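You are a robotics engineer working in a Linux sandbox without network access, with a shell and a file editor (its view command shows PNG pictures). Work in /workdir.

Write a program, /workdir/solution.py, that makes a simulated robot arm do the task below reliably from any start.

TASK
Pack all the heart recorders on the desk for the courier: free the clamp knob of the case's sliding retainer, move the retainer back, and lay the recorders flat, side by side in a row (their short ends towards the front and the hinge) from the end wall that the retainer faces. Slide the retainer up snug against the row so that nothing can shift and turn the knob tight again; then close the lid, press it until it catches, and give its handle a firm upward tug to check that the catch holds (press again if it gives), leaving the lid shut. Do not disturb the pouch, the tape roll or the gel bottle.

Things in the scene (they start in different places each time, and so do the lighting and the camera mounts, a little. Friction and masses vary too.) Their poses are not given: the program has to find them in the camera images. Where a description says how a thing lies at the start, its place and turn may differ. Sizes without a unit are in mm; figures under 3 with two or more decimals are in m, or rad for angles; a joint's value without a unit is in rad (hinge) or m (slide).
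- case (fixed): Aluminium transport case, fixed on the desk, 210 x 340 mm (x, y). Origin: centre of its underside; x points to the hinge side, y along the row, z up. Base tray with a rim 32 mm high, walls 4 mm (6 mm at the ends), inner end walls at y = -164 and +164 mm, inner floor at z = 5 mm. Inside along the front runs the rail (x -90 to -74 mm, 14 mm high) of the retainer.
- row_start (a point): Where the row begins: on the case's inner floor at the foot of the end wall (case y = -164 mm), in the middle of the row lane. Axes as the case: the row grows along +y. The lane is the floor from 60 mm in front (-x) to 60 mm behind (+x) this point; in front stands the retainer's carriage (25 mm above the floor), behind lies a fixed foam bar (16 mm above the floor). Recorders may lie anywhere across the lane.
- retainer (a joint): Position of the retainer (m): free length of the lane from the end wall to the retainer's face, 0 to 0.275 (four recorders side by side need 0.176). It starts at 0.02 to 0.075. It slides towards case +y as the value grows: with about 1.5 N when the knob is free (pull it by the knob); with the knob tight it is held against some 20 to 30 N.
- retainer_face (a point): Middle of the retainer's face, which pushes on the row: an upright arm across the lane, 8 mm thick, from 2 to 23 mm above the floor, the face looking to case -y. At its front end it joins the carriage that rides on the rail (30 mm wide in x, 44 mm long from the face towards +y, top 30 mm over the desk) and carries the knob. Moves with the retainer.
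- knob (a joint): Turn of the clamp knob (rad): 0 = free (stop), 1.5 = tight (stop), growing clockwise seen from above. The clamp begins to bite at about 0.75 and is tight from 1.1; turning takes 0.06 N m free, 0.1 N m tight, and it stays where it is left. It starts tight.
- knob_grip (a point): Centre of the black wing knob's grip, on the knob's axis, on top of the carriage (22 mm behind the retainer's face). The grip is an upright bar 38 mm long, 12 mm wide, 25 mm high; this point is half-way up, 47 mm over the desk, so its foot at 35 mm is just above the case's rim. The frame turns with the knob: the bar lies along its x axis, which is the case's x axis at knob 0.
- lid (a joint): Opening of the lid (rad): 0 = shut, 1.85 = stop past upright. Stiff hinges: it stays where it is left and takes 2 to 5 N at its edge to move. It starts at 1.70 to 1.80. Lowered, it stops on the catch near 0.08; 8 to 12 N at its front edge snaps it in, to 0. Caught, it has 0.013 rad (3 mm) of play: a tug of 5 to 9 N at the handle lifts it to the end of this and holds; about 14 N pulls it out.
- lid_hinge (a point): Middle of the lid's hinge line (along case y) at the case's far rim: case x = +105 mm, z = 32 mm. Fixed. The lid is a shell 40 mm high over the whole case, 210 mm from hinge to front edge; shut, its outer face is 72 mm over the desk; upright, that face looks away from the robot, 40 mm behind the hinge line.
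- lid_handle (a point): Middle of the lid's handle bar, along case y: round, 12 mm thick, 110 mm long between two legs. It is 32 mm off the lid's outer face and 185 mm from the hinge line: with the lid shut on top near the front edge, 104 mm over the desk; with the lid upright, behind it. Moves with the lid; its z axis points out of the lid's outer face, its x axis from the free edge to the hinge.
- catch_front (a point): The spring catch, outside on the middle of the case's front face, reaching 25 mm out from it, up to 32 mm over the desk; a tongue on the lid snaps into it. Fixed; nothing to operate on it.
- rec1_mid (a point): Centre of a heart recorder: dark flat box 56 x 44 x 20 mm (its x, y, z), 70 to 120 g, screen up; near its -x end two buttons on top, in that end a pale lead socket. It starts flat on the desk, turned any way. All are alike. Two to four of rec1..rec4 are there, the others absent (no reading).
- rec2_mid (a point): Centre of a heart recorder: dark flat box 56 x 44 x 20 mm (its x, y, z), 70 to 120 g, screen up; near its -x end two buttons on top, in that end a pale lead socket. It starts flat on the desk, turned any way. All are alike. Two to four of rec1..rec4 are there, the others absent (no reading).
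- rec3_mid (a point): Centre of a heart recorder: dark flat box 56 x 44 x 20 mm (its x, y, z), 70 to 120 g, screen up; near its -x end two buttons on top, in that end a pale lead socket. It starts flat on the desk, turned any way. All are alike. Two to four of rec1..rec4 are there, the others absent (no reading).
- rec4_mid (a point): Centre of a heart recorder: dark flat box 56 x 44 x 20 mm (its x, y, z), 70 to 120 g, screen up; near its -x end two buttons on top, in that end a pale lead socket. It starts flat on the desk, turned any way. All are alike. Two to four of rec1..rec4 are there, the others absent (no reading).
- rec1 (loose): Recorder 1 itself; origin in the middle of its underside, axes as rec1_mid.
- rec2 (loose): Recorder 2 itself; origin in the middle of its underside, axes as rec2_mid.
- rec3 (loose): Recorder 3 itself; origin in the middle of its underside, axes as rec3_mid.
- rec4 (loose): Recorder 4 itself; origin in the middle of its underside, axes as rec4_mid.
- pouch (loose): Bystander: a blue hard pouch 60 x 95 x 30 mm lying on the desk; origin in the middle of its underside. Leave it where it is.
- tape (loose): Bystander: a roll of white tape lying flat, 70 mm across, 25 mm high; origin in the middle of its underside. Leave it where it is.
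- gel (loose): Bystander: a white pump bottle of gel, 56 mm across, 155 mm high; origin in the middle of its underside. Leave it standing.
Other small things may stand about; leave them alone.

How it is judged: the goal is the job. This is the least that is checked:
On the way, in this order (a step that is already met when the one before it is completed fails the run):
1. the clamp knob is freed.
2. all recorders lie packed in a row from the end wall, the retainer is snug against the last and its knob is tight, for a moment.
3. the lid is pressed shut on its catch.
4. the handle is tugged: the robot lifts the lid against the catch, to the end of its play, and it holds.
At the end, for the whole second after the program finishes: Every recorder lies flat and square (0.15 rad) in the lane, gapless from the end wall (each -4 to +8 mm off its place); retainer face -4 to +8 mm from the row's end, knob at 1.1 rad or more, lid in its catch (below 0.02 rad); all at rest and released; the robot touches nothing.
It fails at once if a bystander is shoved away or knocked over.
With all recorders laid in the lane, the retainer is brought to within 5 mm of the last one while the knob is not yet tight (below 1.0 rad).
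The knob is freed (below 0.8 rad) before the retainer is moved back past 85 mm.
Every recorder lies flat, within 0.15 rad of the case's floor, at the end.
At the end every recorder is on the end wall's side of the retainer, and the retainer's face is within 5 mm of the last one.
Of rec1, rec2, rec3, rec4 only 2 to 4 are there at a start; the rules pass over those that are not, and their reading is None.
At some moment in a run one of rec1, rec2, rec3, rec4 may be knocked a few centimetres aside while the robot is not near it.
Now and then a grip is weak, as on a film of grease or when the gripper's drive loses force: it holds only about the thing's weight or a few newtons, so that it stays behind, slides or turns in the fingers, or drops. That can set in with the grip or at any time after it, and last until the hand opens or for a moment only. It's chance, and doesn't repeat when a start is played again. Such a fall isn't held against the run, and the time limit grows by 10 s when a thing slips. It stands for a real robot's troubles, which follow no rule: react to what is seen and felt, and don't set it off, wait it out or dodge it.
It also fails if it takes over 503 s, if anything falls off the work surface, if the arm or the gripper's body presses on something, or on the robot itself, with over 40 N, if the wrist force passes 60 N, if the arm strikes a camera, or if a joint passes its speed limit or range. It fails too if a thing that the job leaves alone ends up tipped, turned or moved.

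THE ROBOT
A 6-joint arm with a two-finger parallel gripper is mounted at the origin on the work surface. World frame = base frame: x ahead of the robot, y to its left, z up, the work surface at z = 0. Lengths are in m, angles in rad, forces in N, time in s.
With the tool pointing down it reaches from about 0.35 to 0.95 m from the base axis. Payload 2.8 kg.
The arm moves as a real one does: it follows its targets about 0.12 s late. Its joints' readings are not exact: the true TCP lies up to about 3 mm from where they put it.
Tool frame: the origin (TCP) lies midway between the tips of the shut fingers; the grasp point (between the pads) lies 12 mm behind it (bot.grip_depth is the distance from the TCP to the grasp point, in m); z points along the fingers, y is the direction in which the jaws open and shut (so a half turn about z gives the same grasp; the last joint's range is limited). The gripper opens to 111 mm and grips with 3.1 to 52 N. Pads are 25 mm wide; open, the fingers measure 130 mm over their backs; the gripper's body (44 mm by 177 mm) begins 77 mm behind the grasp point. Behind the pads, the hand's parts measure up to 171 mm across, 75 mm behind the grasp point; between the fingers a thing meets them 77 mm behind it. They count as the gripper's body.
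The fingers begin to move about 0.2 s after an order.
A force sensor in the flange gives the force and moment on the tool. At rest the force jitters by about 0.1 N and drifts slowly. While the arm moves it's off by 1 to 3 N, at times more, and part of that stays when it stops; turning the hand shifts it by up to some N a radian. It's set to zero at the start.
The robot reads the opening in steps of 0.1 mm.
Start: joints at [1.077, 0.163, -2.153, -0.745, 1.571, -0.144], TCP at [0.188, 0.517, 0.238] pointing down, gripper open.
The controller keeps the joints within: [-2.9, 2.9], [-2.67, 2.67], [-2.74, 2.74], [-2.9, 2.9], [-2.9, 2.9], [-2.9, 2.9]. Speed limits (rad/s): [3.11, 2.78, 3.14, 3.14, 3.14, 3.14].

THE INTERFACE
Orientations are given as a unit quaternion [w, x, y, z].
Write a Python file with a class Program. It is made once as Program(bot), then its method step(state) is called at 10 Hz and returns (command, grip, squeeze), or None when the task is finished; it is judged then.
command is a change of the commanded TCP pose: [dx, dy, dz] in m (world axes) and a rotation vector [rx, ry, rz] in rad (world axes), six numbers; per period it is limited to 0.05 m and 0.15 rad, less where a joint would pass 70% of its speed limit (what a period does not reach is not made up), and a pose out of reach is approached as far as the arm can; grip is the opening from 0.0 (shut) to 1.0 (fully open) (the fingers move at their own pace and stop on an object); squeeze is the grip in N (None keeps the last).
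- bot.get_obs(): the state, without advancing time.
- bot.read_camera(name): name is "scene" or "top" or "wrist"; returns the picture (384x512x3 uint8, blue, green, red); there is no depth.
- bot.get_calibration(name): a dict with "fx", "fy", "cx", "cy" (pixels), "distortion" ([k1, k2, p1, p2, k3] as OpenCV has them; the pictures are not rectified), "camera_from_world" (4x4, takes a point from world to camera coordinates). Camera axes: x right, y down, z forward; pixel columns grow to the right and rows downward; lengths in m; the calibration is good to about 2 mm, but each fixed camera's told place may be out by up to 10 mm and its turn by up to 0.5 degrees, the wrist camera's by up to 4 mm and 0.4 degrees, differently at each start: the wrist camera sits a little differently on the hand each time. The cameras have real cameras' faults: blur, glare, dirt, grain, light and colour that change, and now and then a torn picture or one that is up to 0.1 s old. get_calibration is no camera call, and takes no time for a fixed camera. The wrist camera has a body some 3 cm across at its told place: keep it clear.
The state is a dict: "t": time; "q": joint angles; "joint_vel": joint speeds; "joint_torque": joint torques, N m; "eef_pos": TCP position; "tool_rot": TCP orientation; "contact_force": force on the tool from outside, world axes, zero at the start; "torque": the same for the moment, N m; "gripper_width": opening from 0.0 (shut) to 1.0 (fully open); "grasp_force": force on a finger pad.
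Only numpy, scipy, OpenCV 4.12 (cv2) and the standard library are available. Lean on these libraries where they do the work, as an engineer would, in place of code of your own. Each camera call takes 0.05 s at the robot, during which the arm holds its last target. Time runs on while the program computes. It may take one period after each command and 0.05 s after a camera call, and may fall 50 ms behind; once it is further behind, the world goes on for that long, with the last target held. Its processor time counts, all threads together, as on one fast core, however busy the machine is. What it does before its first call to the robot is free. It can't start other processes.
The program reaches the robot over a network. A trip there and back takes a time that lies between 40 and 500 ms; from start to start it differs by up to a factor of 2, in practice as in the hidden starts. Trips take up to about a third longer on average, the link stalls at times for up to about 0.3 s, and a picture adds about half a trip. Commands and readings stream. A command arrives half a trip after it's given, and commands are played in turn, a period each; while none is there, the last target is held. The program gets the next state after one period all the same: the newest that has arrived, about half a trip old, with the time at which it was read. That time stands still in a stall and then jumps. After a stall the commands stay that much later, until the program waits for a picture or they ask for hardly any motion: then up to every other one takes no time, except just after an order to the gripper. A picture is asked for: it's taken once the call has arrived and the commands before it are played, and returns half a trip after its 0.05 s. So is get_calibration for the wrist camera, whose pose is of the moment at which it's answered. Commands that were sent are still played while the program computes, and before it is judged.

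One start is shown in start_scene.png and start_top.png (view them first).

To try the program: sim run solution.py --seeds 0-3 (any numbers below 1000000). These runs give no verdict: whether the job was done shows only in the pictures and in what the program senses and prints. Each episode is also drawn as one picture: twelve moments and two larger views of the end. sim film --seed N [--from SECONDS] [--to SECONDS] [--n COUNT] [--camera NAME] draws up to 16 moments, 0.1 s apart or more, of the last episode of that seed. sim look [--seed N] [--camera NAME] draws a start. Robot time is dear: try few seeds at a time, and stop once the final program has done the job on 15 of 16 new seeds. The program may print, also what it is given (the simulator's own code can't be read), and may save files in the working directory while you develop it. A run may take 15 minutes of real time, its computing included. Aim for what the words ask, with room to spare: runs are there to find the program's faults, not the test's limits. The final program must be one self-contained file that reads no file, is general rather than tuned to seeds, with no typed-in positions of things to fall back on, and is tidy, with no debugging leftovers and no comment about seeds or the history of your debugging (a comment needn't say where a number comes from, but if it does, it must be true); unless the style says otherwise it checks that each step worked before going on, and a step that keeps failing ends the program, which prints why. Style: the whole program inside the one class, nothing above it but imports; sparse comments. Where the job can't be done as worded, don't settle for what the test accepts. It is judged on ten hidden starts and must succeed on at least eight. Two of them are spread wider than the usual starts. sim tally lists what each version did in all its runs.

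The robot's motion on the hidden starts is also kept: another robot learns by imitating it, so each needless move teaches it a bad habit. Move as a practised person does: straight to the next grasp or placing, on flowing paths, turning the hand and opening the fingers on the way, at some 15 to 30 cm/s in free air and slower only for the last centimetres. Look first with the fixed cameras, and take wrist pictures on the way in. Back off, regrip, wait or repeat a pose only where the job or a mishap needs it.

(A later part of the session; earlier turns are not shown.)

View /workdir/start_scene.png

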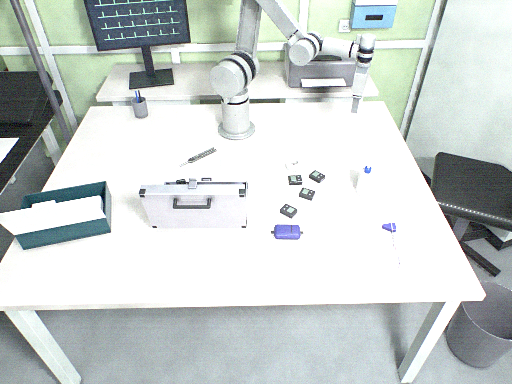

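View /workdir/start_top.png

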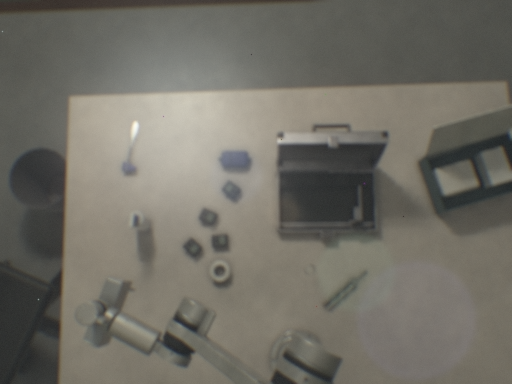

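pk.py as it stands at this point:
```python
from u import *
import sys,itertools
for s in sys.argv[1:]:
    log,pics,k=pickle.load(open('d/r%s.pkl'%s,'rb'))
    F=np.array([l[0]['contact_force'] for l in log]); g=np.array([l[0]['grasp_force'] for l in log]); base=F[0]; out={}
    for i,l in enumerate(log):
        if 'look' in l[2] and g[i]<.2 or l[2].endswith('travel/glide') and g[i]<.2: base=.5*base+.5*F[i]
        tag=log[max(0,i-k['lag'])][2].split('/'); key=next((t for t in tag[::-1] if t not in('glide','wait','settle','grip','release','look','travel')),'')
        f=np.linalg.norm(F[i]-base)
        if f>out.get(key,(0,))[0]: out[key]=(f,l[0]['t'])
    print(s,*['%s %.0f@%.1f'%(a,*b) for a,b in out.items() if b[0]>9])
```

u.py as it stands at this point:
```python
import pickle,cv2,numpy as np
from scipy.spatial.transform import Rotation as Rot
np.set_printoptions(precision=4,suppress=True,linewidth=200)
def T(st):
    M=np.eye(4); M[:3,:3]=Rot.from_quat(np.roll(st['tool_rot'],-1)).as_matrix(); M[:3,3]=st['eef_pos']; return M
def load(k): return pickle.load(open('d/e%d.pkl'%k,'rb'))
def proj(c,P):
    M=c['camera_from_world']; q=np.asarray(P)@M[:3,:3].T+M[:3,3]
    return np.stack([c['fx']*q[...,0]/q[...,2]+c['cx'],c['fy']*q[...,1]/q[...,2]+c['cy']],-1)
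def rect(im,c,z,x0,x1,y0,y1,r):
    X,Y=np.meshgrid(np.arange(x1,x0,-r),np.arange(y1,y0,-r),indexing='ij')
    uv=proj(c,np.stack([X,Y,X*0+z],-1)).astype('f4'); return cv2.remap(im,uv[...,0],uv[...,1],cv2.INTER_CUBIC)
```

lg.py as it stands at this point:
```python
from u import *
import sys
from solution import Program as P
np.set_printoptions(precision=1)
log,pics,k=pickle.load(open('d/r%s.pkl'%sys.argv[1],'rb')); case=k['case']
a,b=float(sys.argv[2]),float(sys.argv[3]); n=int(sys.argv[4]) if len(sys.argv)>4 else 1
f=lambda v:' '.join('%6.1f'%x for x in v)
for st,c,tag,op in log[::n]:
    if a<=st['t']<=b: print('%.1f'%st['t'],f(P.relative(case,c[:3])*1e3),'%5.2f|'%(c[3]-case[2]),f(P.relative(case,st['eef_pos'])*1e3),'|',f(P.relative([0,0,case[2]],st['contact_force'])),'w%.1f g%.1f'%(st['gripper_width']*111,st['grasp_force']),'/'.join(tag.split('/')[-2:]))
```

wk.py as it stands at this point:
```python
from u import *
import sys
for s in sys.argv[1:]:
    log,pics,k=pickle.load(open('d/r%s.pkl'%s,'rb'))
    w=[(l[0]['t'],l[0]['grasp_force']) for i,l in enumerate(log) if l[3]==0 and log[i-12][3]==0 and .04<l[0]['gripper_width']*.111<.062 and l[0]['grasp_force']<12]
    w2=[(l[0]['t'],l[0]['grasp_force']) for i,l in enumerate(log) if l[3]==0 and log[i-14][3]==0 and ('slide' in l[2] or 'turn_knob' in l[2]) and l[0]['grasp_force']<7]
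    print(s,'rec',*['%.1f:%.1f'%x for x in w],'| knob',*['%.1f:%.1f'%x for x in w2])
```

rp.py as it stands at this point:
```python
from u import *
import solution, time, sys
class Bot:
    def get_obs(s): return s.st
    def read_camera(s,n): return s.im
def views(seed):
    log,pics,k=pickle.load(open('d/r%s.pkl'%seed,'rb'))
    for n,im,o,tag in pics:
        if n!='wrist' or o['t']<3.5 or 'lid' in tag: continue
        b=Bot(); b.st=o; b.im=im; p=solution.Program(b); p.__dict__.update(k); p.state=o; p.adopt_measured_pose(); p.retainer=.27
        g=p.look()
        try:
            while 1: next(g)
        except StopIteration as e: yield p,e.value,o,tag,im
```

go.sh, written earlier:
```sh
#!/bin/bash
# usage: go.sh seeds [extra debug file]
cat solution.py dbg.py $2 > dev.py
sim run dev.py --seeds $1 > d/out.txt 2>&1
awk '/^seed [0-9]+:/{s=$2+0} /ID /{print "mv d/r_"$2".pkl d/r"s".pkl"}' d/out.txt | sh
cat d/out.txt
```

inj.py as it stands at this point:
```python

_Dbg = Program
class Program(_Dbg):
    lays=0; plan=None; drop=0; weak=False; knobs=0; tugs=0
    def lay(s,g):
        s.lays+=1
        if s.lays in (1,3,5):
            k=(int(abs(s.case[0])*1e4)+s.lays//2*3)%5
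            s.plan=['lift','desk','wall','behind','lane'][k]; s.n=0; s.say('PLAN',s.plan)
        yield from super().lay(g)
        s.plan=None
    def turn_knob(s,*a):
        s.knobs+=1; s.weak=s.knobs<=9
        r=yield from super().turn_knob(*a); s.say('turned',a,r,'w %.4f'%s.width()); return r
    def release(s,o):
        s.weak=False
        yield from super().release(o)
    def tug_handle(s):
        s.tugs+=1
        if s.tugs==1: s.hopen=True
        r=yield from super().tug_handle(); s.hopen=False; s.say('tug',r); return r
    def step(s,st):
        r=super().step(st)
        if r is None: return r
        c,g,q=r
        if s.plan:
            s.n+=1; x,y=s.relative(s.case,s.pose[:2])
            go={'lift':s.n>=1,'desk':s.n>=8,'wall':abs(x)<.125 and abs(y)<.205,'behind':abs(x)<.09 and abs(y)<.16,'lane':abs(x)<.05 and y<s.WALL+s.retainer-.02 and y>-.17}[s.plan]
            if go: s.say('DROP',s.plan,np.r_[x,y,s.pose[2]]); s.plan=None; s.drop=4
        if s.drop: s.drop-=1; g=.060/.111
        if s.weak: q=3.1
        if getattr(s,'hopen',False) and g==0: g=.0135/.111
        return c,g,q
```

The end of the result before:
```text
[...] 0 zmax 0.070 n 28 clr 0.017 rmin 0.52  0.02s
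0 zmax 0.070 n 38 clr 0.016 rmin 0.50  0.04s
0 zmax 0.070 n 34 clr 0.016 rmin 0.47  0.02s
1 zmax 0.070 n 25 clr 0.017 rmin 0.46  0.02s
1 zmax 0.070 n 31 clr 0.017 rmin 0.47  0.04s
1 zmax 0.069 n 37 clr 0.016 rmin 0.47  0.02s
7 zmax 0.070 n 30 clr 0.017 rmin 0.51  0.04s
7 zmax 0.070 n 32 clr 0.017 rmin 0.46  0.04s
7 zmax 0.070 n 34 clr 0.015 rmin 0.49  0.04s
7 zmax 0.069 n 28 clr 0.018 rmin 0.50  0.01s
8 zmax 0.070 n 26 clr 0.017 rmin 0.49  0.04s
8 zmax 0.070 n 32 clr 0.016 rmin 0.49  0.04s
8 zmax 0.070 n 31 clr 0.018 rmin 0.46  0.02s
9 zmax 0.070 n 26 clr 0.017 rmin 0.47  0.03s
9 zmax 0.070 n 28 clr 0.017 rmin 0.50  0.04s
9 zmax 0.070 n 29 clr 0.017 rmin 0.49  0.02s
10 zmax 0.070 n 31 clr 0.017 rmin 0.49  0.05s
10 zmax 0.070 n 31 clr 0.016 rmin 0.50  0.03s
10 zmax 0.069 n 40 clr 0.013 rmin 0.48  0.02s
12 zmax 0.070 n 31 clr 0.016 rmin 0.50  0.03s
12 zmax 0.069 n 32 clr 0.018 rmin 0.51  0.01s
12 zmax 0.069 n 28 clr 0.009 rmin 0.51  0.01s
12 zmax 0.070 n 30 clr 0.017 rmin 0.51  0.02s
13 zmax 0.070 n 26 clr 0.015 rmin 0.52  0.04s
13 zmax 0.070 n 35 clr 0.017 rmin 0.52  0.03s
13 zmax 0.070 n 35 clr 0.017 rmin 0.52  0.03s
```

```bash
cd /workdir && sed -i 's/s.drop=4/s.drop=2/; s/g=.060\/.111/g=.059\/.111/; s/if s.lays in (1,3,5):/if s.lays in (2,):/; s/k=(int(abs(s.case\[0\])\*1e4)+s.lays\/\/2\*3)%5/k=2+int(abs(s.case[0])*1e4)%3/' inj.py && ./go.sh 11-14 inj.py | grep -v -e ' case T'; python3 pk.py 11 12 13 14
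```

```text
seed 11: ran (63.76 s, 1.66 s of it while the program computed)
  peaks (forces smoothed over 0.04 s; joint_speed as a share of its limit): {'wrist_N': 7.61, 'joint_speed': 0.4}
  printed:
    ID 6541
    2.3 lag 7 case [ 0.466 -0.213 -0.115] ret 0.030 gel [0.432 0.572] n 4
    7.8 ret True 0.0300 -> 0.0280
    11.6 turned (0.2,) True w 0.0121
    14.1 slid to 0.2404 aim 0.2400 w 0.0121 [-0.0376 -3.8934  3.5584]
    17.3 recs D[-0.0712  0.4021  1.2213] 0.97 0.97
    23.0 held [ 0.0001 -0.0001 -0.0033] [0.0222 0.0282 0.01  ]  clr 0.069 0.96
    23.1 recs 
    28.6 recs D[0.0689 0.4769 3.346 ] 0.97 0.97
    30.5 PLAN wall
    32.1 DROP wall [-0.0015  0.1906  0.0693]
    A recorder slipped out of the fingers.
    35.5 recs 0.60
    38.6 recs D[-0.057   0.5558  6.2547] 0.97 0.97
    44.6 held [ 0.0006 -0.     -0.0033] [0.0222 0.0282 0.01  ]  clr 0.064 0.97
    44.7 recs C[ 0.0255 -0.1259  0.0031] 0.99 0.99
    50.6 recs D[-0.2077  0.573   4.5174] 0.97 0.97
    56.6 held [ 0.0007 -0.0003 -0.0032] [0.0222 0.0281 0.01  ]  clr 0.056 0.96
    56.8 recs C[ 0.025  -0.1262  0.0057] C[-0.0073 -0.0789  0.0019] 0.99 0.99 0.99 0.99
    60.9 ret True 0.2404 -> 0.2417
    61.1 recs C[-0.0072 -0.0329  3.1357] C[-0.0072 -0.0799  0.0057] C[ 0.0252 -0.1276  0.01  ] 0.99 0.99 0.99 0.99 0.99 0.99 0.66 0.66 0.62 0.63
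    Stopped: a recorder is missing or does not lie screen up
seed 12: ran (122.27 s, 3.17 s of it while the program computed)
  peaks (forces smoothed over 0.04 s; joint_speed as a share of its limit): {'wrist_N': 32.42, 'joint_speed': 0.56}
  printed:
    ID 6545
    2.5 lag 7 case [ 0.517 -0.066 -0.065] ret 0.040 gel [0.48 0.56] n 3
    7.5 ret True 0.0400 -> 0.0387
    11.4 turned (0.2,) True w 0.0121
    13.9 slid to 0.2265 aim 0.2255 w 0.0120 [-5.2797 -0.723   3.1498]
    17.1 recs D[-0.1124  0.3146  2.141 ] 0.98 0.99
    23.0 held [ 0.0001 -0.     -0.0033] [0.022 0.028 0.01 ]  clr 0.016 0.98
    23.1 recs 
    28.8 recs D[-4.0000e-04  3.9810e-01  2.2813e+00] 0.98 0.99
    30.9 PLAN lane
    33.3 DROP lane [-0.0058  0.0291  0.0651]
    A recorder slipped out of the fingers.
    36.9 recs C[-0.0175  0.0245  0.2855] 0.99 0.99 0.67 0.66
    38.6 recs C[-0.0191  0.0233  0.2841] 0.99 0.99
    42.7 held [-0.0006 -0.     -0.0032] [0.0222 0.0281 0.01  ]  clr 0.009 0.99
    42.8 recs C[ 0.0202 -0.1305 -0.0563] 0.99 0.99
    48.2 recs D[-0.0647  0.5209  2.0063] 0.99 0.99
    53.9 held [ 0.0016 -0.0001 -0.0032] [0.0281 0.0222 0.01  ] ACROSS clr 0.034 0.94
    54.1 recs C[-0.0084 -0.082   0.0103] C[ 0.0184 -0.1303 -0.0403] 0.99 0.99 0.96 0.96 0.57
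    57.8 ret True 0.2265 -> 0.2275
    58.1 recs C[-0.0046 -0.0173  3.1312] C[-0.0065 -0.0824  0.0077] C[ 0.0219 -0.1407 -0.0684]P0.000 0.98 0.98 0.96 0.97 0.81 0.86 0.86 0.74 0.87 0.68 0.73 0.72 0.66 0.69 0.68 0.63
    62.3 recs C[ 0.0206 -0.1306 -0.0635] 0.99 0.99 0.83 0.80 0.81 0.80 0.80 0.80 0.69 0.71
    65.2 ret True 0.2275 -> 0.2274
    65.6 recs C[-0.0047 -0.0173  3.1262] C[-0.0066 -0.0825  0.0034] 0.97 0.98 0.96 0.96 0.79 0.86 0.85 0.71 0.86 0.68 0.74 0.74 0.46 0.70 0.65 0.62
    66.7 recs C[-0.007  -0.0171  3.1294] C[-0.0087 -0.0821  0.0085] 0.97 0.97 0.93 0.94 0.82 0.84 0.67 0.45 0.68 0.72 0.76 0.74 0.74 0.54 0.75 0.66 0.73 0.74 0.69 0.70
    73.0 slid to 0.1298 aim 0.1240 w 0.0137 [ 3.1656 18.3347  0.1801]
    75.3 turned (1.42, np.float64(0.004275130827863965)) False w 0.0153
    The knob did not follow the hand; taking it again.
    77.7 ret True 0.1298 -> 0.1323
    81.2 turned (0.2,) True w 0.0121
    82.4 slid to 0.1304 aim 0.1240 w 0.0135 [0.4804 5.0397 3.9065]
    83.4 slid to 0.1305 aim 0.1200 w 0.0212 [-4.7129  7.6729  2.8581]
    The retainer did not come snug against the row.
    85.4 ret True 0.1305 -> 0.1318
    85.7 recs C[-0.0046 -0.0545  3.1402] C[-0.006  -0.0987  0.0104] C[ 0.0228 -0.143   0.0355] 0.98 0.99 0.98 0.98 0.93 0.93 0.73 0.69 0.68 0.67 0.65 0.66
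    90.1 slid to 0.1301 aim 0.1240 w 0.0127 [-3.2508 19.3502  6.6019]
    91.9 turned (1.42, np.float64(0.004568471636379525)) True w 0.0138
    95.6 lid 1.7624912071900587
    108.2 tug False
    The catch was not felt to hold; pressing again.
    110.1 lid -0.02814620892229312
    119.1 tug True
    Done: recorders packed and clamped, lid caught and tugged.
seed 13: ran (52.4 s, 1.48 s of it while the program computed)
  peaks (forces smoothed over 0.04 s; joint_speed as a share of its limit): {'wrist_N': 6.78, 'joint_speed': 0.4}
  printed:
    ID 6544
    2.3 lag 8 case [ 0.533 -0.111 -0.065] ret 0.020 gel [0.436 0.608] n 3
    7.4 ret True 0.0200 -> 0.0237
    11.2 turned (0.2,) True w 0.0121
    13.4 slid to 0.1922 aim 0.1925 w 0.0120 [-7.6274  1.2795  2.0413]
    16.8 recs D[0.0919 0.3058 0.6362] 0.98 0.98
    22.3 held [-0.      0.0002 -0.0033] [0.022  0.028  0.0101]  clr 0.033 0.96
    22.4 recs 
    28.2 recs D[-0.0416  0.46    2.498 ] 0.99 0.99
    30.2 PLAN wall
    32.0 DROP wall [-0.0168  0.2024  0.07  ]
    A recorder slipped out of the fingers.
    35.3 recs 0.73 0.76 0.58 0.65 0.53
    38.8 recs D[0.0435 0.5149 2.4163] 0.99 0.99
    45.1 held [-0.0011 -0.0001 -0.0033] [0.0221 0.0281 0.01  ]  clr 0.039 0.92
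    45.2 recs C[-0.007  -0.1398  0.    ] 0.99 0.99 0.52
    49.5 ret True 0.1922 -> 0.1955
    49.8 recs C[-0.0071 -0.0935  0.0009] C[-0.007  -0.1404  0.0061] 0.98 0.99 0.98 0.99 0.68 0.68 0.64 0.64 0.62 0.61
    Stopped: a recorder is missing or does not lie screen up
seed 14: ran (58.24 s, 1.87 s of it while the program computed)
  peaks (forces smoothed over 0.04 s; joint_speed as a share of its limit): {'wrist_N': 25.27, 'joint_speed': 0.45}
  printed:
    ID 6543
    2.3 lag 7 case [ 0.507 -0.222  0.11 ] ret 0.056 gel [0.424 0.58 ] n 2
    7.6 ret True 0.0560 -> 0.0549
    11.3 turned (0.2,) True w 0.0121
    12.8 slid to 0.1449 aim 0.1450 w 0.0121 [-3.1854 -0.5162 -3.9846]
    16.6 recs D[0.1587 0.389  5.2313] 0.99 0.99
    22.8 held [ 0.0014 -0.0007 -0.0035] [0.0221 0.028  0.0101]  clr 0.040 0.97
    22.8 recs 
    28.8 recs D[0.1411 0.6076 3.2987] 0.98 0.99
    30.8 PLAN wall
    32.9 DROP wall [0.0011 0.1957 0.0694]
    A recorder slipped out of the fingers.
    36.2 recs 
    38.5 ret True 0.1449 -> 0.1466
    38.8 recs C[-0.0069 -0.1364  3.1332] 0.99 0.99 0.67 0.67 0.65
    42.7 recs 0.61
    44.2 recs 
    47.0 ret True 0.1466 -> 0.1462
    47.2 recs C[-0.0068 -0.1365  3.1339] 0.99 0.99 0.66 0.63
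    51.0 recs 
    52.6 recs 0.51
    A dark thing on the desk shows no recorder's face; leaving it.
    55.4 ret True 0.1462 -> 0.1498
    55.5 recs C[-0.027  -0.109   3.1364] 0.99 0.99 0.68 0.68
    Stopped: a recorder is missing or does not lie screen up
seed 11 drawn, picture: /workdir/pics/film_50_11.png
seed 12 drawn, picture: /workdir/pics/film_50_12.png
seed 13 drawn, picture: /workdir/pics/film_50_13.png
seed 14 drawn, picture: /workdir/pics/film_50_14.png
4 run
11 turn_knob 9@11.1
12 take_knob 22@9.4 turn_knob 19@75.9 slide 22@84.0 lay 10@55.8 swing_lid 19@99.7 feel_down 33@115.1 tug_handle 20@119.7
13
14 take_knob 20@9.4 lay 25@24.1
```

```bash
cd /workdir && python3 - <<'E'
from u import *
I=[]
for s,ts in ((11,(35.5,61)),(13,(35.3,49.6)),(14,(36.2,42.7)),(12,(58,85.5))):
    log,pics,k=pickle.load(open('d/r%s.pkl'%s,'rb'))
    W=[p for p in pics if p[0]=='wrist']
    for t in ts:
        p=min(W,key=lambda p:abs(p[2]['t']-t)); a=p[1].copy(); cv2.putText(a,'%d %.1f'%(s,p[2]['t']),(5,370),0,.7,(0,255,255),2); I.append(a)
cv2.imwrite('d/a.png',np.vstack([np.hstack(I[i:i+2]) for i in range(0,8,2)]))
E
python3 lg.py 14 23.2 24.8 | cut -c1-120;  python3 lg.py 12 99 104.5 | cut -c1-120;python3 lg.py 12 110 116 | cut -c1-120
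```

View /workdir/d/a.png

```text
23.3   -7.7 -137.1   26.0 -1.57|   -6.4 -106.1   64.0 |    0.0    2.3   -0.2 w55.9 g14.0 lay/glide
23.4   -7.7 -137.1   20.3 -1.57|   -6.5 -111.6   61.7 |    0.9    1.3   -1.1 w55.9 g14.0 lay/glide
23.5   -7.7 -137.1   16.1 -1.57|   -6.7 -119.5   57.7 |    0.4    2.1   -0.3 w55.9 g14.0 lay/glide
23.6   -7.7 -137.1   14.1 -1.57|   -7.9 -128.9   48.7 |    1.5    0.4   -0.4 w55.9 g14.0 lay/glide
23.7   -7.7 -137.1   12.4 -1.57|  -10.0 -132.6   38.5 |    0.7    1.5   -1.5 w55.9 g14.0 lay/glide
23.8   -7.7 -137.1   12.4 -1.57|   -8.4 -135.8   33.3 |   -0.1    1.4   -0.6 w55.9 g14.0 release/wait
23.9   -7.7 -137.1   12.4 -1.57|   -8.0 -136.3   26.7 |   -0.1    0.9    0.5 w55.9 g14.0 release/wait
24.0   -7.7 -137.1   12.4 -1.57|   -8.2 -136.1   20.6 |    0.1    1.1   -1.5 w55.9 g14.0 release/wait
24.1   -7.7 -137.1   12.4 -1.57|   -8.1 -136.7   16.2 |  -10.7   10.1   20.6 w55.9 g14.0 release/wait
24.2   -7.7 -137.1   15.3 -1.57|   -7.8 -137.3   15.6 |  -11.5    8.4   19.8 w55.9 g14.0 travel/glide
24.3   -7.7 -137.1   23.3 -1.57|   -7.5 -137.9   14.9 |  -11.6    6.6   19.8 w55.9 g14.0 travel/glide
24.4   -7.7 -137.1   36.7 -1.57|   -7.4 -138.0   14.4 |   -1.7    0.0    2.1 w56.0 g0.6 travel/glide
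24.5   -7.8 -135.0   49.0 -1.57|   -7.6 -137.7   13.8 |    0.5    1.0   -0.1 w63.5 g0.0 travel/glide
24.6   -8.4 -126.1   59.0 -1.57|   -7.6 -137.4   13.3 |    0.3    1.3   -0.2 w68.4 g0.0 travel/glide
24.7   -9.2 -110.6   67.8 -1.57|   -7.5 -137.3   13.3 |    0.7    0.9   -0.1 w68.9 g0.0 travel/glide
24.8  -10.5  -88.7   75.6 -1.56|   -7.7 -136.9   13.3 |    0.8    1.3   -0.8 w69.0 g0.0 travel/glide
99.2  -78.3   -0.0   76.3 -1.57|  -45.0   -0.4  137.4 |    2.9    2.1    1.0 w22.0 g0.5 swing_lid/glide
99.3  -78.9   -0.0   74.8 -1.57|  -53.8   -0.5  124.0 |    2.3    1.2    0.6 w22.0 g0.4 swing_lid/glide
99.4  -78.9   -0.0   74.8 -1.57|  -61.6   -0.3  110.7 |    2.1    1.9    0.5 w22.0 g0.3 press_lid/settle
99.5  -78.9   -0.0   74.8 -1.57|  -67.5   -0.2  100.2 |    2.3    1.6    0.6 w22.0 g0.3 press_lid/settle
99.6  -78.9   -0.0   74.8 -1.57|  -73.0   -0.2   89.7 |    2.2    1.3   -0.3 w22.0 g0.2 press_lid/settle
99.7  -78.9   -0.0   74.8 -1.57|  -73.7   -0.3   86.9 |   -3.1    4.1   18.9 w22.0 g9.5 press_lid/settle
99.8  -78.9   -0.0   74.8 -1.57|  -74.8   -0.3   83.4 |    4.8    3.1   11.8 w22.0 g5.7 press_lid/settle
99.9  -78.9   -0.0   74.8 -1.57|  -75.6   -0.3   80.8 |    6.4    1.9    6.0 w21.9 g3.0 press_lid/settle
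100.0  -78.9   -0.0   74.8 -1.57|  -77.4   -0.2   78.2 |    3.3    0.4    2.1 w22.0 g0.9 press_lid/settle
100.0  -78.9   -0.0   74.8 -1.57|  -78.2   -0.1   77.3 |    1.8    0.8    0.5 w22.0 g0.2 press_lid/settle
100.2  -78.9   -0.0   74.8 -1.57|  -78.9    0.2   76.3 |    1.9    1.0    0.2 w22.0 g0.0 press_lid/settle
100.3  -78.9   -0.0   74.1 -1.57|  -79.1    0.3   75.9 |    2.1    1.4    0.4 w22.0 g0.0 press_lid/feel_down
100.4  -78.9   -0.0   73.8 -1.57|  -78.9    0.3   75.9 |    1.5    1.1    0.5 w22.0 g0.0 press_lid/feel_down
100.5  -78.9   -0.0   73.6 -1.57|  -79.0    0.4   75.6 |    1.8    1.3    0.3 w22.0 g0.0 press_lid/feel_down
100.6  -78.9   -0.0   73.5 -1.57|  -79.1    0.4   75.4 |    2.2    1.2    0.2 w22.0 g0.0 press_lid/feel_down
100.7  -78.9   -0.0   73.5 -1.57|  -79.1    0.4   75.4 |    2.2    1.5    0.3 w22.0 g0.0 press_lid/feel_down
100.8  -78.9   -0.0   73.5 -1.57|  -79.2    0.5   75.1 |    1.5    1.5   -0.1 w22.0 g0.0 press_lid/feel_down
100.9  -78.9   -0.0   73.5 -1.57|  -79.0    0.4   74.7 |    1.9    1.7    0.4 w22.0 g0.0 press_lid/feel_down
101.0  -78.9   -0.0   73.4 -1.57|  -79.2    0.5   74.2 |    1.9    2.0    0.1 w22.0 g0.0 press_lid/feel_down
101.1  -78.9   -0.0   73.1 -1.57|  -79.2    0.5   74.0 |    1.7    1.5    0.4 w22.0 g0.0 press_lid/feel_down
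101.2  -78.9   -0.0   72.8 -1.57|  -79.1    0.5   74.0 |    1.6    1.6    0.1 w22.0 g0.0 press_lid/feel_down
101.3  -78.9   -0.0   72.5 -1.57|  -79.1    0.5   74.0 |    2.0    1.7    0.4 w22.0 g0.0 press_lid/feel_down
101.4  -78.9   -0.0   72.4 -1.57|  -79.1    0.5   74.0 |    2.0    1.6    0.3 w22.0 g0.0 press_lid/feel_down
101.5  -78.9   -0.0   72.3 -1.57|  -79.1    0.5   74.0 |    1.9    1.6    0.2 w22.0 g0.0 press_lid/feel_down
101.6  -78.9   -0.0   72.2 -1.57|  -79.1    0.5   74.0 |    1.7    1.5    0.4 w22.0 g0.0 press_lid/feel_down
101.7  -78.9   -0.0   72.2 -1.57|  -79.0    0.5   73.8 |    2.0    1.6   -0.0 w22.0 g0.0 press_lid/feel_down
101.8  -78.9   -0.0   72.1 -1.57|  -79.1    0.5   73.5 |    2.0    1.4   -0.1 w22.0 g0.2 press_lid/feel_down
101.9  -78.9   -0.0   72.0 -1.57|  -79.1    0.5   73.0 |    1.4    0.8    0.2 w22.0 g0.3 press_lid/feel_down
102.0  -78.9   -0.0   71.7 -1.57|  -79.1    0.5   72.8 |    1.0    0.9    0.6 w22.0 g0.3 press_lid/feel_down
102.1  -78.9   -0.0   71.5 -1.57|  -79.1    0.5   72.8 |    1.1    0.9    0.8 w22.0 g0.3 press_lid/feel_down
102.2  -78.9   -0.0   71.3 -1.57|  -79.0    0.5   72.7 |    1.2    1.0    0.6 w22.0 g0.3 press_lid/feel_down
102.3  -78.9   -0.0   71.1 -1.57|  -79.0    0.5   72.7 |    1.0    0.7    0.5 w22.0 g0.3 press_lid/feel_down
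102.4  -78.9   -0.0   71.0 -1.57|  -79.0    0.5   72.7 |    1.0    0.6    0.8 w22.0 g0.3 press_lid/feel_down
102.5  -78.9   -0.0   70.9 -1.57|  -79.0    0.5   72.6 |    0.9    1.1    0.8 w22.0 g0.3 press_lid/feel_down
102.6  -79.1    0.0   73.6 -1.57|  -79.0    0.5   72.5 |   -0.1    1.1    3.2 w22.0 g1.5 tug_handle/glide
102.6  -79.7   -0.0   79.1 -1.57|  -78.9    0.4   72.4 |   -4.8    2.3    9.4 w21.9 g4.6 tug_handle/glide
102.8  -80.8    0.0   82.2 -1.57|  -78.8    0.4   72.3 |  -11.4    4.1   17.5 w21.9 g8.6 tug_handle/glide
102.9  -82.3    0.0   83.5 -1.57|  -78.7    0.4   72.2 |  -16.5    5.1   23.3 w21.9 g11.5 tug_handle/glide
103.0  -84.2   -0.0   83.7 -1.57|  -78.6    0.4   72.2 |  -14.2    5.0   21.6 w21.9 g10.7 tug_handle/glide
103.1  -85.9    0.0   83.6 -1.57|  -78.6    0.4   72.2 |  -16.0    5.2   23.9 w21.9 g11.9 tug_handle/glide
103.2  -87.0    0.0   83.6 -1.57|  -78.7    0.4   72.5 |    2.7    1.0    1.6 w22.0 g1.0 tug_handle/glide
103.3  -87.7    0.0   83.5 -1.57|  -80.5    0.9   72.7 |    2.1    0.8   -1.0 w22.0 g0.0 tug_handle/glide
103.4  -88.0    0.0   83.5 -1.57|  -83.9    0.4   75.5 |    1.2    1.3   -0.0 w22.0 g0.0 tug_handle/glide
103.5  -88.0    0.0   83.5 -1.57|  -83.1   -2.2   80.2 |    1.2    1.5    1.0 w22.0 g0.0 tug_handle/wait
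103.6  -88.0    0.0   83.5 -1.57|  -84.2   -2.7   80.8 |    1.5    1.9    0.2 w22.0 g0.0 tug_handle/wait
103.7  -88.0    0.0   83.5 -1.57|  -84.9   -2.7   80.9 |    2.3    1.4    0.4 w22.0 g0.0 tug_handle/grip
103.8  -88.0    0.0   83.5 -1.57|  -85.7   -2.8   82.2 |    2.3    1.6   -1.0 w22.0 g0.0 tug_handle/grip
103.9  -88.0    0.0   83.5 -1.57|  -86.6   -2.7   81.9 |    2.4    1.8   -0.4 w22.0 g0.0 tug_handle/grip
104.0  -88.0    0.0   83.5 -1.57|  -87.4   -2.7   82.0 |    2.4    1.3   -1.0 w22.0 g0.0 tug_handle/grip
104.1  -88.0    0.0   83.5 -1.57|  -88.3   -2.2   81.9 |    2.3    1.7   -0.8 w22.0 g0.0 tug_handle/grip
104.2  -88.0    0.0   83.5 -1.57|  -88.7   -1.6   81.8 |    2.0    1.3   -0.5 w22.0 g0.0 tug_handle/grip
104.3  -88.0    0.0   83.5 -1.57|  -88.8   -0.3   82.1 |    1.5    1.6   -0.3 w19.3 g0.0 tug_handle/grip
104.4  -88.0    0.0   83.5 -1.57|  -88.2    0.1   83.1 |    1.8    0.6   -0.5 w14.4 g0.0 tug_handle/grip
110.2  -75.6    0.0  136.0 -1.57|  -73.1    0.4  139.5 |    2.1    1.3   -0.4 w36.0 g0.0 swing_lid/glide
110.3  -78.2   -0.0  132.9 -1.57|  -73.2    0.4  139.5 |    2.2    1.5   -0.2 w36.0 g0.0 swing_lid/glide
110.4  -80.4    0.0  125.3 -1.57|  -73.2    0.4  139.5 |    2.6    1.5   -0.6 w36.0 g0.0 swing_lid/glide
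110.5  -80.8    0.0  114.5 -1.57|  -73.2    0.4  139.4 |    2.4    1.4   -0.5 w36.0 g0.0 swing_lid/glide
110.5  -80.3    0.0  105.7 -1.57|  -73.2    0.4  139.4 |    2.4    1.4   -0.5 w36.0 g0.0 swing_lid/glide
110.7  -79.8   -0.0   99.0 -1.57|  -73.4    0.2  139.7 |    2.0    1.3    1.2 w32.6 g0.0 swing_lid/glide
110.8  -79.4    0.0   94.0 -1.57|  -75.3    0.3  138.2 |    1.3    1.3   -0.2 w26.8 g0.0 swing_lid/glide
110.9  -79.2    0.0   90.1 -1.57|  -75.3    0.3  137.6 |    1.9    1.1   -0.6 w25.2 g0.0 swing_lid/glide
111.0  -79.0   -0.0   88.4 -1.57|  -73.7    0.1  138.2 |    2.9    1.4    0.4 w25.1 g0.0 swing_lid/glide
111.1  -78.9   -0.0   86.8 -1.57|  -75.4   -0.0  135.0 |    2.1    1.5    1.2 w25.1 g0.0 swing_lid/glide
111.2  -78.9   -0.0   85.0 -1.57|  -76.2   -0.0  133.3 |    2.9    1.3    1.2 w25.1 g0.0 swing_lid/glide
111.2  -78.9    0.0   81.2 -1.57|  -78.9    0.0  122.7 |    1.7    1.3    0.5 w25.1 g0.0 swing_lid/glide
111.4  -78.9   -0.0   78.0 -1.57|  -80.3    0.4  102.3 |    2.6    1.6    0.3 w25.1 g0.0 swing_lid/glide
111.5  -78.9   -0.0   76.0 -1.57|  -79.7    0.2   97.7 |    1.8    1.4    0.8 w25.1 g0.0 swing_lid/glide
111.6  -78.9   -0.0   74.8 -1.57|  -78.9    0.0   93.8 |    1.6    1.7    0.3 w25.1 g0.0 swing_lid/glide
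111.7  -78.9   -0.0   74.8 -1.57|  -78.8   -0.0   92.1 |    1.6    1.5    0.7 w25.1 g0.0 press_lid/settle
111.8  -78.9   -0.0   74.8 -1.57|  -78.7   -0.0   89.1 |    1.9    1.8    0.2 w25.1 g0.0 press_lid/settle
111.9  -78.9   -0.0   74.8 -1.57|  -78.3   -0.1   87.9 |    2.1    1.8    0.2 w25.1 g0.0 press_lid/settle
112.0  -78.9   -0.0   74.8 -1.57|  -78.0   -0.2   86.1 |    2.1    1.3    0.9 w24.1 g0.0 press_lid/settle
112.1  -78.9   -0.0   74.8 -1.57|  -78.1   -0.2   83.1 |    2.6    1.2    1.0 w22.3 g0.0 press_lid/settle
112.2  -78.9   -0.0   74.8 -1.57|  -79.2    0.1   77.1 |    1.7    2.0    0.3 w22.0 g0.0 press_lid/settle
112.3  -78.9   -0.0   74.1 -1.57|  -79.3    0.1   75.1 |    1.5    1.1    1.5 w22.0 g0.4 press_lid/feel_down
112.4  -78.9   -0.0   73.8 -1.57|  -79.2    0.1   74.8 |    1.1    1.3    1.0 w22.0 g0.2 press_lid/feel_down
112.5  -78.9   -0.0   73.6 -1.57|  -79.0    0.1   74.9 |    1.6    1.6    0.5 w22.0 g0.0 press_lid/feel_down
112.7  -78.9   -0.0   73.5 -1.57|  -79.0    0.0   75.0 |    1.3    1.8    0.2 w22.0 g0.0 press_lid/feel_down
112.8  -78.9   -0.0   73.4 -1.57|  -79.0    0.0   75.0 |    1.4    1.7    0.2 w22.0 g0.0 press_lid/feel_down
112.8  -78.9   -0.0   73.4 -1.57|  -79.0    0.1   75.0 |    1.2    1.7    0.3 w22.0 g0.0 press_lid/feel_down
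112.9  -78.9   -0.0   73.4 -1.57|  -78.9    0.0   75.1 |    1.1    2.0   -0.2 w22.0 g0.0 press_lid/feel_down
113.0  -78.9   -0.0   73.4 -1.57|  -78.2   -0.1   75.7 |    1.7    1.6   -0.4 w22.0 g0.0 press_lid/feel_down
113.1  -78.9   -0.0   73.0 -1.57|  -78.3   -0.1   75.1 |    2.0    2.0    0.2 w22.0 g0.0 press_lid/feel_down
113.2  -78.9   -0.0   72.7 -1.57|  -78.5   -0.1   74.6 |    1.8    1.8    0.6 w22.0 g0.2 press_lid/feel_down
113.3  -78.9   -0.0   72.5 -1.57|  -78.6   -0.1   74.2 |    2.3    1.9    0.8 w22.0 g0.2 press_lid/feel_down
113.5  -78.9   -0.0   72.3 -1.57|  -78.6   -0.0   74.1 |    2.4    1.7    0.7 w22.0 g0.2 press_lid/feel_down
113.5  -78.9   -0.0   72.2 -1.57|  -78.6   -0.0   74.1 |    2.3    1.7    1.1 w22.0 g0.2 press_lid/feel_down
113.6  -78.9   -0.0   72.2 -1.57|  -78.6   -0.0   74.1 |    2.0    1.8    1.2 w22.0 g0.2 press_lid/feel_down
113.8  -78.9   -0.0   72.1 -1.57|  -78.6   -0.0   73.7 |    2.3    1.6    1.2 w22.0 g0.2 press_lid/feel_down
113.8  -78.9   -0.0   72.1 -1.57|  -78.7   -0.0   73.3 |    2.0    1.9    0.9 w22.0 g0.2 press_lid/feel_down
113.9  -78.9   -0.0   71.9 -1.57|  -78.7   -0.0   73.0 |    2.0    2.0    0.7 w22.0 g0.2 press_lid/feel_down
114.0  -78.9   -0.0   71.8 -1.57|  -78.7   -0.0   73.0 |    2.0    2.1    0.8 w22.0 g0.2 press_lid/feel_down
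114.1  -78.9   -0.0   71.5 -1.57|  -78.6   -0.0   72.9 |    2.0    2.3    1.1 w22.0 g0.3 press_lid/feel_down
114.2  -78.9   -0.0   71.2 -1.57|  -78.7   -0.0   72.8 |    2.7    2.4    1.1 w22.0 g0.2 press_lid/feel_down
114.3  -78.9   -0.0   71.0 -1.57|  -79.1    0.5   72.6 |    3.2    1.9    0.1 w22.0 g0.2 press_lid/feel_down
114.4  -78.9   -0.0   70.9 -1.57|  -79.2    0.7   72.6 |    2.9    1.6    0.4 w22.0 g0.2 press_lid/feel_down
114.5  -78.9   -0.0   70.8 -1.57|  -79.2    0.7   72.5 |    1.9    2.0    1.5 w22.0 g0.8 press_lid/feel_down
114.6  -78.9   -0.0   70.8 -1.57|  -79.1    0.7   72.5 |    1.7    2.2    2.6 w22.0 g1.4 press_lid/feel_down
114.7  -79.1   -0.0   73.5 -1.57|  -79.0    0.7   72.4 |   -1.9    3.0    7.4 w21.9 g3.7 tug_handle/glide
114.8  -79.7   -0.0   79.0 -1.57|  -78.9    0.7   72.3 |   -7.4    4.4   13.5 w21.9 g6.8 tug_handle/glide
114.9  -80.8    0.0   82.2 -1.57|  -78.9    0.7   72.2 |  -11.5    4.9   21.4 w21.9 g10.7 tug_handle/glide
115.0  -82.3    0.0   83.5 -1.57|  -78.9    0.7   72.2 |  -14.7    5.5   26.7 w21.9 g13.3 tug_handle/glide
115.1  -84.2    0.0   83.7 -1.57|  -78.9    0.7   72.2 |  -14.7    5.6   27.1 w21.9 g13.6 tug_handle/glide
115.2  -85.9   -0.0   83.6 -1.57|  -78.9    0.7   72.2 |  -11.9    5.3   22.5 w21.9 g11.4 tug_handle/glide
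115.3  -87.0    0.0   83.6 -1.57|  -80.6    1.1   72.6 |    3.3    1.3    0.5 w22.0 g0.3 tug_handle/glide
115.4  -87.7    0.0   83.5 -1.57|  -84.6    2.3   72.9 |    2.9    0.6    1.9 w22.0 g0.8 tug_handle/glide
115.5  -88.0    0.0   83.5 -1.57|  -87.3    2.7   74.9 |    1.4    2.0   -0.0 w22.0 g0.0 tug_handle/glide
115.6  -88.0    0.0   83.5 -1.57|  -87.5    2.3   78.3 |    3.0    1.2   -0.2 w22.0 g0.0 tug_handle/wait
115.7  -88.0    0.0   83.5 -1.57|  -87.5    2.0   80.4 |    1.7    2.1   -0.5 w22.0 g0.0 tug_handle/wait
115.8  -88.0    0.0   83.5 -1.57|  -88.5    2.1   80.9 |    2.1    2.0    0.2 w22.0 g0.0 tug_handle/grip
116.0  -88.0    0.0   83.5 -1.57|  -89.8    2.2   80.4 |    2.4    2.1   -0.7 w22.0 g0.0 tug_handle/grip
```

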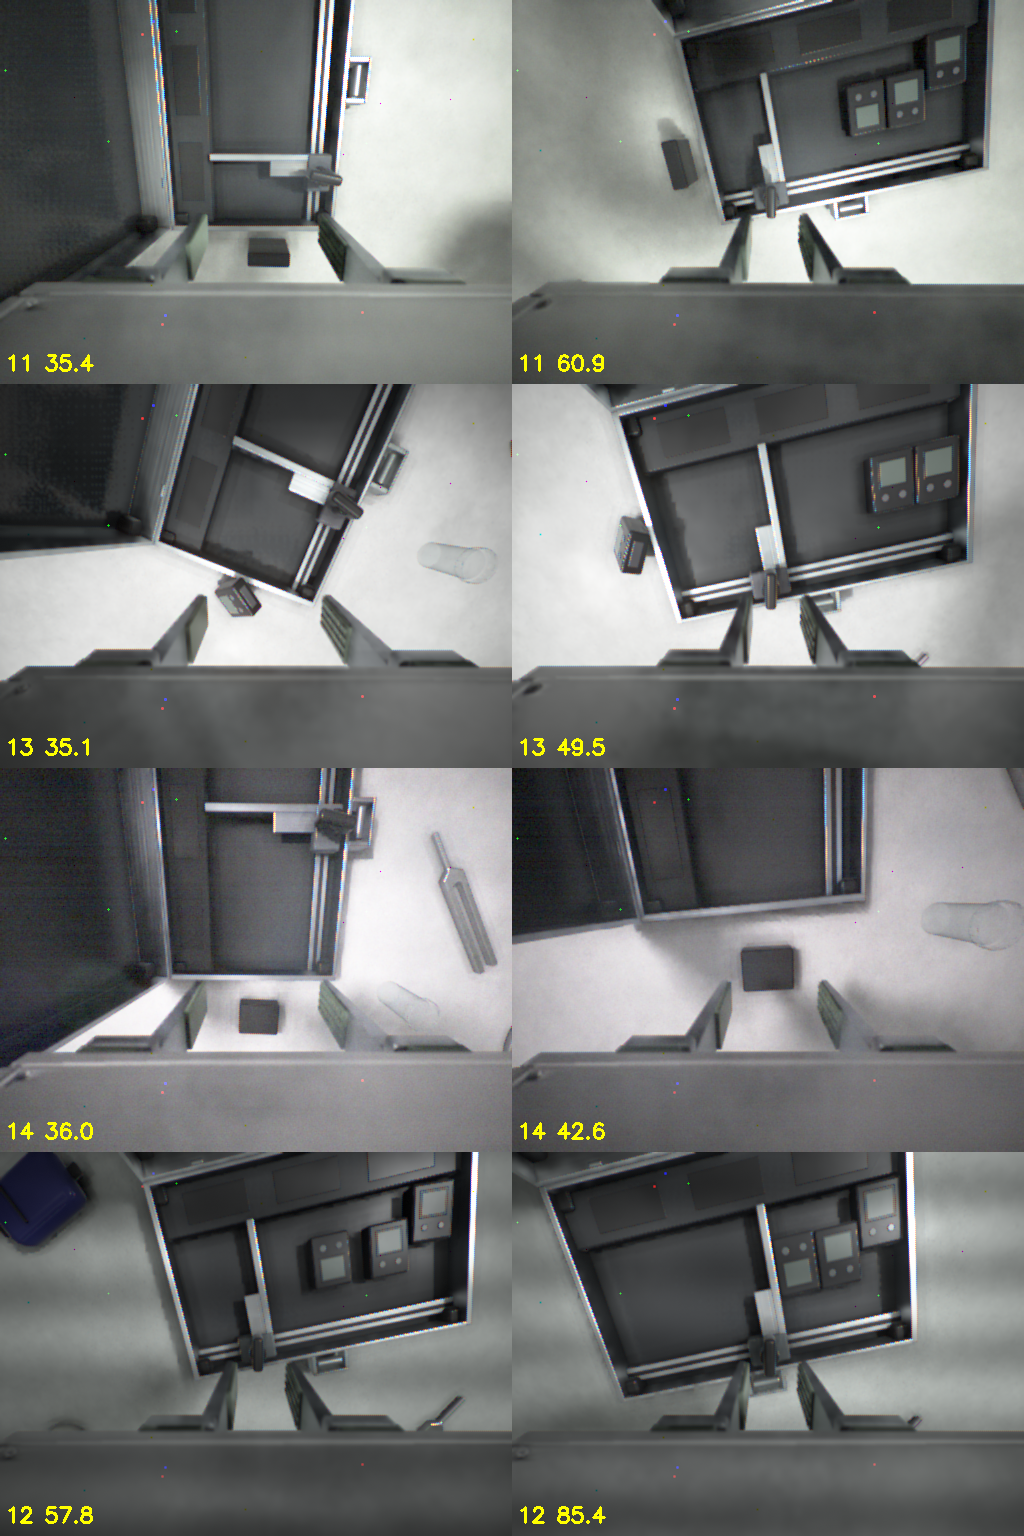

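```bash
cd /workdir && python3 lg.py 14 17.5 21 | cut -c1-120; python3 wk.py 11 12 13 14; python3 - <<'E'
from rp import *
I=[]
for p,v,o,tag,im in views(12):
    if 57<o['t']<67 or 85<o['t']<86 or 42<o['t']<43:
        if 'view_knob' in tag or 'inspect' in tag: p.case_fixed=True; print(p.refine_case(v))
        g=p.place(p.case,p.grid(np.arange(.07,-.04,-.0004),np.arange(-.07,-.18,-.0004)))+[0,0,.025]
        a=cv2.remap(im,p.project(v,g).astype('f4'),None,cv2.INTER_CUBIC); cv2.putText(a,'%.1f'%o['t'],(5,20),0,.6,(0,255,255),2); I.append(a)
cv2.imwrite('d/a.png',np.hstack(I))
E
```

View /workdir/d/a.png

```text
17.5  158.7  389.0    6.0  0.52|  156.4  392.9   29.0 |   -0.4    0.3   -0.9 w69.0 g0.0 pick/glide
17.7  158.7  389.0    6.0  0.52|  157.5  390.9   19.5 |   -0.4    0.6    0.0 w69.0 g0.0 pick/grip
17.8  158.7  389.0    6.0  0.52|  158.2  390.2   16.4 |   -0.6    1.2   -0.2 w69.0 g0.0 pick/grip
17.8  158.7  389.0    6.0  0.52|  158.7  389.8   14.1 |   -1.2    0.4   -0.5 w69.0 g0.0 pick/grip
17.9  158.7  389.0    6.0  0.52|  159.3  389.5   12.0 |   -0.8    0.2    0.2 w69.0 g0.0 pick/grip
18.1  158.7  389.0    6.0  0.52|  159.1  389.4    8.5 |    0.2   -0.2   -0.3 w69.0 g0.0 pick/grip
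18.2  158.7  389.0    6.0  0.52|  158.9  389.3    7.0 |    0.0    0.2   -0.5 w69.0 g0.0 pick/grip
18.3  158.7  389.0    6.0  0.52|  158.8  389.3    6.4 |   -0.1    0.2   -0.1 w69.0 g0.0 pick/grip
18.4  158.7  389.0    6.0  0.52|  158.9  389.3    6.5 |   -0.1    0.2   -0.3 w62.2 g0.0 pick/grip
18.5  158.7  389.0    6.0  0.52|  158.9  389.3    6.5 |   -0.5   -0.0    0.4 w55.9 g14.0 pick/grip
18.5  158.7  389.0    8.9  0.52|  159.0  389.3    6.5 |   -0.1   -0.1    0.4 w55.9 g14.0 travel/glide
18.6  158.7  389.0   17.0  0.52|  158.9  389.3    6.5 |   -0.3   -0.0    0.2 w55.9 g14.0 travel/glide
18.8  158.7  389.0   30.6  0.52|  158.9  389.3    6.5 |   -0.2    0.1    0.3 w55.9 g14.0 travel/glide
18.9  158.1  388.5   43.3  0.52|  158.9  389.3    6.5 |   -0.3   -0.1    0.3 w55.9 g14.0 travel/glide
19.0  153.1  384.3   52.8  0.49|  158.9  389.3    6.5 |   -0.1   -0.3    0.2 w55.9 g14.0 travel/glide
19.1  143.6  376.3   60.0  0.45|  158.9  389.3    6.5 |   -0.3   -0.1    0.4 w55.9 g14.0 travel/glide
19.1  130.9  365.6   64.9  0.39|  158.9  389.3    6.6 |   -0.7   -0.2   -1.6 w55.9 g14.0 travel/glide
19.3  115.0  352.4   68.0  0.31|  159.7  389.3   14.4 |    0.2    0.5   -2.6 w55.9 g14.0 travel/glide
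19.3   98.4  338.4   69.6  0.23|  161.3  389.4   24.6 |   -0.8    0.8   -1.8 w55.9 g14.0 travel/glide
19.4   81.8  324.4   70.0  0.15|  162.5  389.2   43.1 |    0.4    0.8   -0.6 w55.9 g14.0 travel/glide
19.6   65.2  310.4   70.0  0.07|  156.5  384.6   56.7 |   -0.3    1.3   -1.2 w55.9 g14.0 travel/glide
19.7   50.1  296.0   70.0 -0.01|  146.9  378.1   60.8 |    0.2    1.5   -0.5 w55.9 g14.0 travel/glide
19.7   36.6  280.4   69.9 -0.09|  142.2  374.9   61.8 |    0.2    0.9   -1.8 w55.9 g14.0 travel/glide
19.8   24.4  263.3   69.8 -0.17|  125.3  361.7   65.7 |    0.3    2.1   -1.7 w55.9 g14.0 travel/glide
20.0   14.8  246.6   69.6 -0.25|   98.7  339.1   69.7 |   -0.3    0.8    0.5 w55.9 g14.0 travel/glide
20.1    7.2  229.3   69.4 -0.33|   82.1  325.1   70.3 |    0.6    1.8   -0.6 w56.0 g5.4 travel/glide
20.2    0.7  209.5   69.2 -0.41|   65.6  311.0   70.1 |    0.4    1.7   -1.6 w55.9 g14.0 travel/glide
20.3   -3.8  189.2   68.9 -0.49|   50.5  296.6   70.0 |   -0.2   -0.2   -1.2 w55.9 g14.0 travel/glide
20.3   -6.2  168.8   68.6 -0.57|   45.8  291.6   69.9 |   -0.1    1.6   -2.0 w55.9 g14.0 travel/glide
20.3   -7.0  147.3   68.3 -0.65|   45.8  291.6   69.9 |   -0.1    1.6   -2.0 w55.9 g14.0 travel/glide
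20.6   -7.0  125.5   67.9 -0.73|   15.9  249.0   69.6 |    0.4    1.5   -1.4 w55.9 g14.0 travel/glide
20.7   -7.0  103.8   67.5 -0.81|    8.4  232.9   69.5 |    0.4    0.4   -1.1 w55.9 g14.0 travel/glide
20.7   -7.0   82.1   67.1 -0.89|    7.5  230.2   69.6 |   -0.1    0.5   -1.0 w55.9 g14.0 travel/glide
20.9   -7.0   60.3   66.8 -0.97|    2.1  213.1   69.7 |    0.3    2.4   -1.4 w55.9 g14.0 travel/glide
20.9   -7.0   38.6   66.4 -1.05|   -0.1  205.1   69.5 |   -0.0    1.6   -2.1 w55.9 g14.0 travel/glide
11 rec 32.8:0.0 33.0:0.0 33.1:0.0 | knob 10.2:3.2 10.3:3.1 10.4:3.1 10.5:3.1 10.7:3.1 10.8:3.1 10.8:3.1 10.9:3.1 11.1:3.1 11.1:3.1 11.2:3.1 11.3:3.1 11.4:3.1 11.6:3.1 11.6:3.1 11.7:3.1 11.8:3.1 11.9:3.1 12.1:3.1 12.2:3.1 12.2:3.1 12.3:3.1 12.4:3.1 12.5:3.1 12.6:3.1 12.7:3.1 12.8:3.1 12.9:3.1 13.0:3.1 13.1:3.1 13.2:3.1 13.3:3.1 13.4:3.1 13.6:3.1 13.7:3.1 13.7:3.1 13.8:3.1 13.9:3.1 14.0:3.1
12 rec 34.0:0.0 34.1:0.0 34.2:0.0 34.2:0.0 54.3:7.3 | knob 10.0:3.1 10.1:3.1 10.2:3.1 10.3:3.1 10.4:3.1 10.5:3.1 10.6:3.1 10.7:3.1 10.8:3.1 10.9:3.1 11.0:3.1 11.1:3.1 11.2:3.1 11.3:3.1 11.4:3.1 11.5:3.1 11.6:3.1 11.7:3.1 11.8:3.1 11.9:3.1 12.0:3.1 12.1:3.1 12.2:3.1 12.2:3.1 12.3:3.1 12.5:3.1 12.6:3.1 12.7:3.1 12.8:3.1 12.9:3.1 12.9:3.1 13.1:3.1 13.2:3.1 13.3:3.1 13.4:3.1 13.5:3.1 13.6:3.1 13.7:3.1 13.8:3.1 73.5:3.1 73.6:3.1 73.7:3.1 73.8:3.1 73.8:3.1 74.0:3.1 74.1:3.1 74.2:3.1 74.3:3.1 74.4:3.1 74.5:3.2 74.6:3.2 74.7:3.3 74.8:3.3 74.9:3.4 75.0:3.4 75.1:3.4 75.2:3.4 80.2:3.1 80.3:3.1 80.4:3.1 80.6:3.1 80.7:3.1 80.8:3.1 80.9:3.1 81.0:3.1 81.1:3.1 81.2:3.1 81.2:3.1 81.4:3.1 81.5:3.1 81.6:3.1 81.7:3.1 81.7:3.1 81.9:3.1 82.0:3.1 82.1:3.2 82.2:3.1 82.3:3.1 82.4:3.1 82.5:3.1 82.6:3.1 82.7:3.1 82.8:3.1 82.9:3.1 82.9:3.1 83.0:3.1 83.1:3.1 83.3:3.1 83.3:3.1 90.6:3.1 90.7:3.1 90.8:3.1 90.9:3.1 91.0:3.1 91.1:3.1 91.1:3.1 91.2:3.1 91.4:3.1 91.5:3.1 91.6:3.1 91.7:3.1 91.8:3.1
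13 rec 32.7:0.0 32.7:0.0 32.9:0.0 33.0:0.0 | knob 9.8:3.1 9.9:3.1 10.0:3.1 10.1:3.1 10.2:3.1 10.3:3.1 10.4:3.1 10.5:3.1 10.6:3.1 10.7:3.1 10.8:3.1 10.9:3.1 11.0:3.1 11.1:3.1 11.2:3.1 11.3:3.1 11.4:3.1 11.5:3.1 11.6:3.1 11.7:3.1 11.8:3.1 11.9:3.1 12.0:3.1 12.1:3.1 12.2:3.1 12.3:3.1 12.4:3.1 12.5:3.1 12.6:3.1 12.7:3.1 12.8:3.1 12.9:3.1 13.0:3.1 13.1:3.1 13.2:3.1 13.3:3.1
14 rec 20.1:5.4 33.6:0.0 33.7:0.0 33.8:0.0 33.9:0.0 33.9:0.0 | knob 10.0:3.1 10.1:3.1 10.2:3.1 10.3:3.1 10.4:3.1 10.5:3.1 10.6:3.1 10.7:3.1 10.8:3.1 10.9:3.1 11.0:3.1 11.1:3.1 11.2:3.1 11.3:3.1 11.4:3.1 11.5:3.1 11.6:3.1 11.7:3.1 11.8:3.1 11.9:3.1 12.0:3.1 12.1:3.1 12.2:3.1 12.3:3.1 12.4:3.1 12.5:3.1 12.6:3.1 12.7:3.1
True
True
True
True
```

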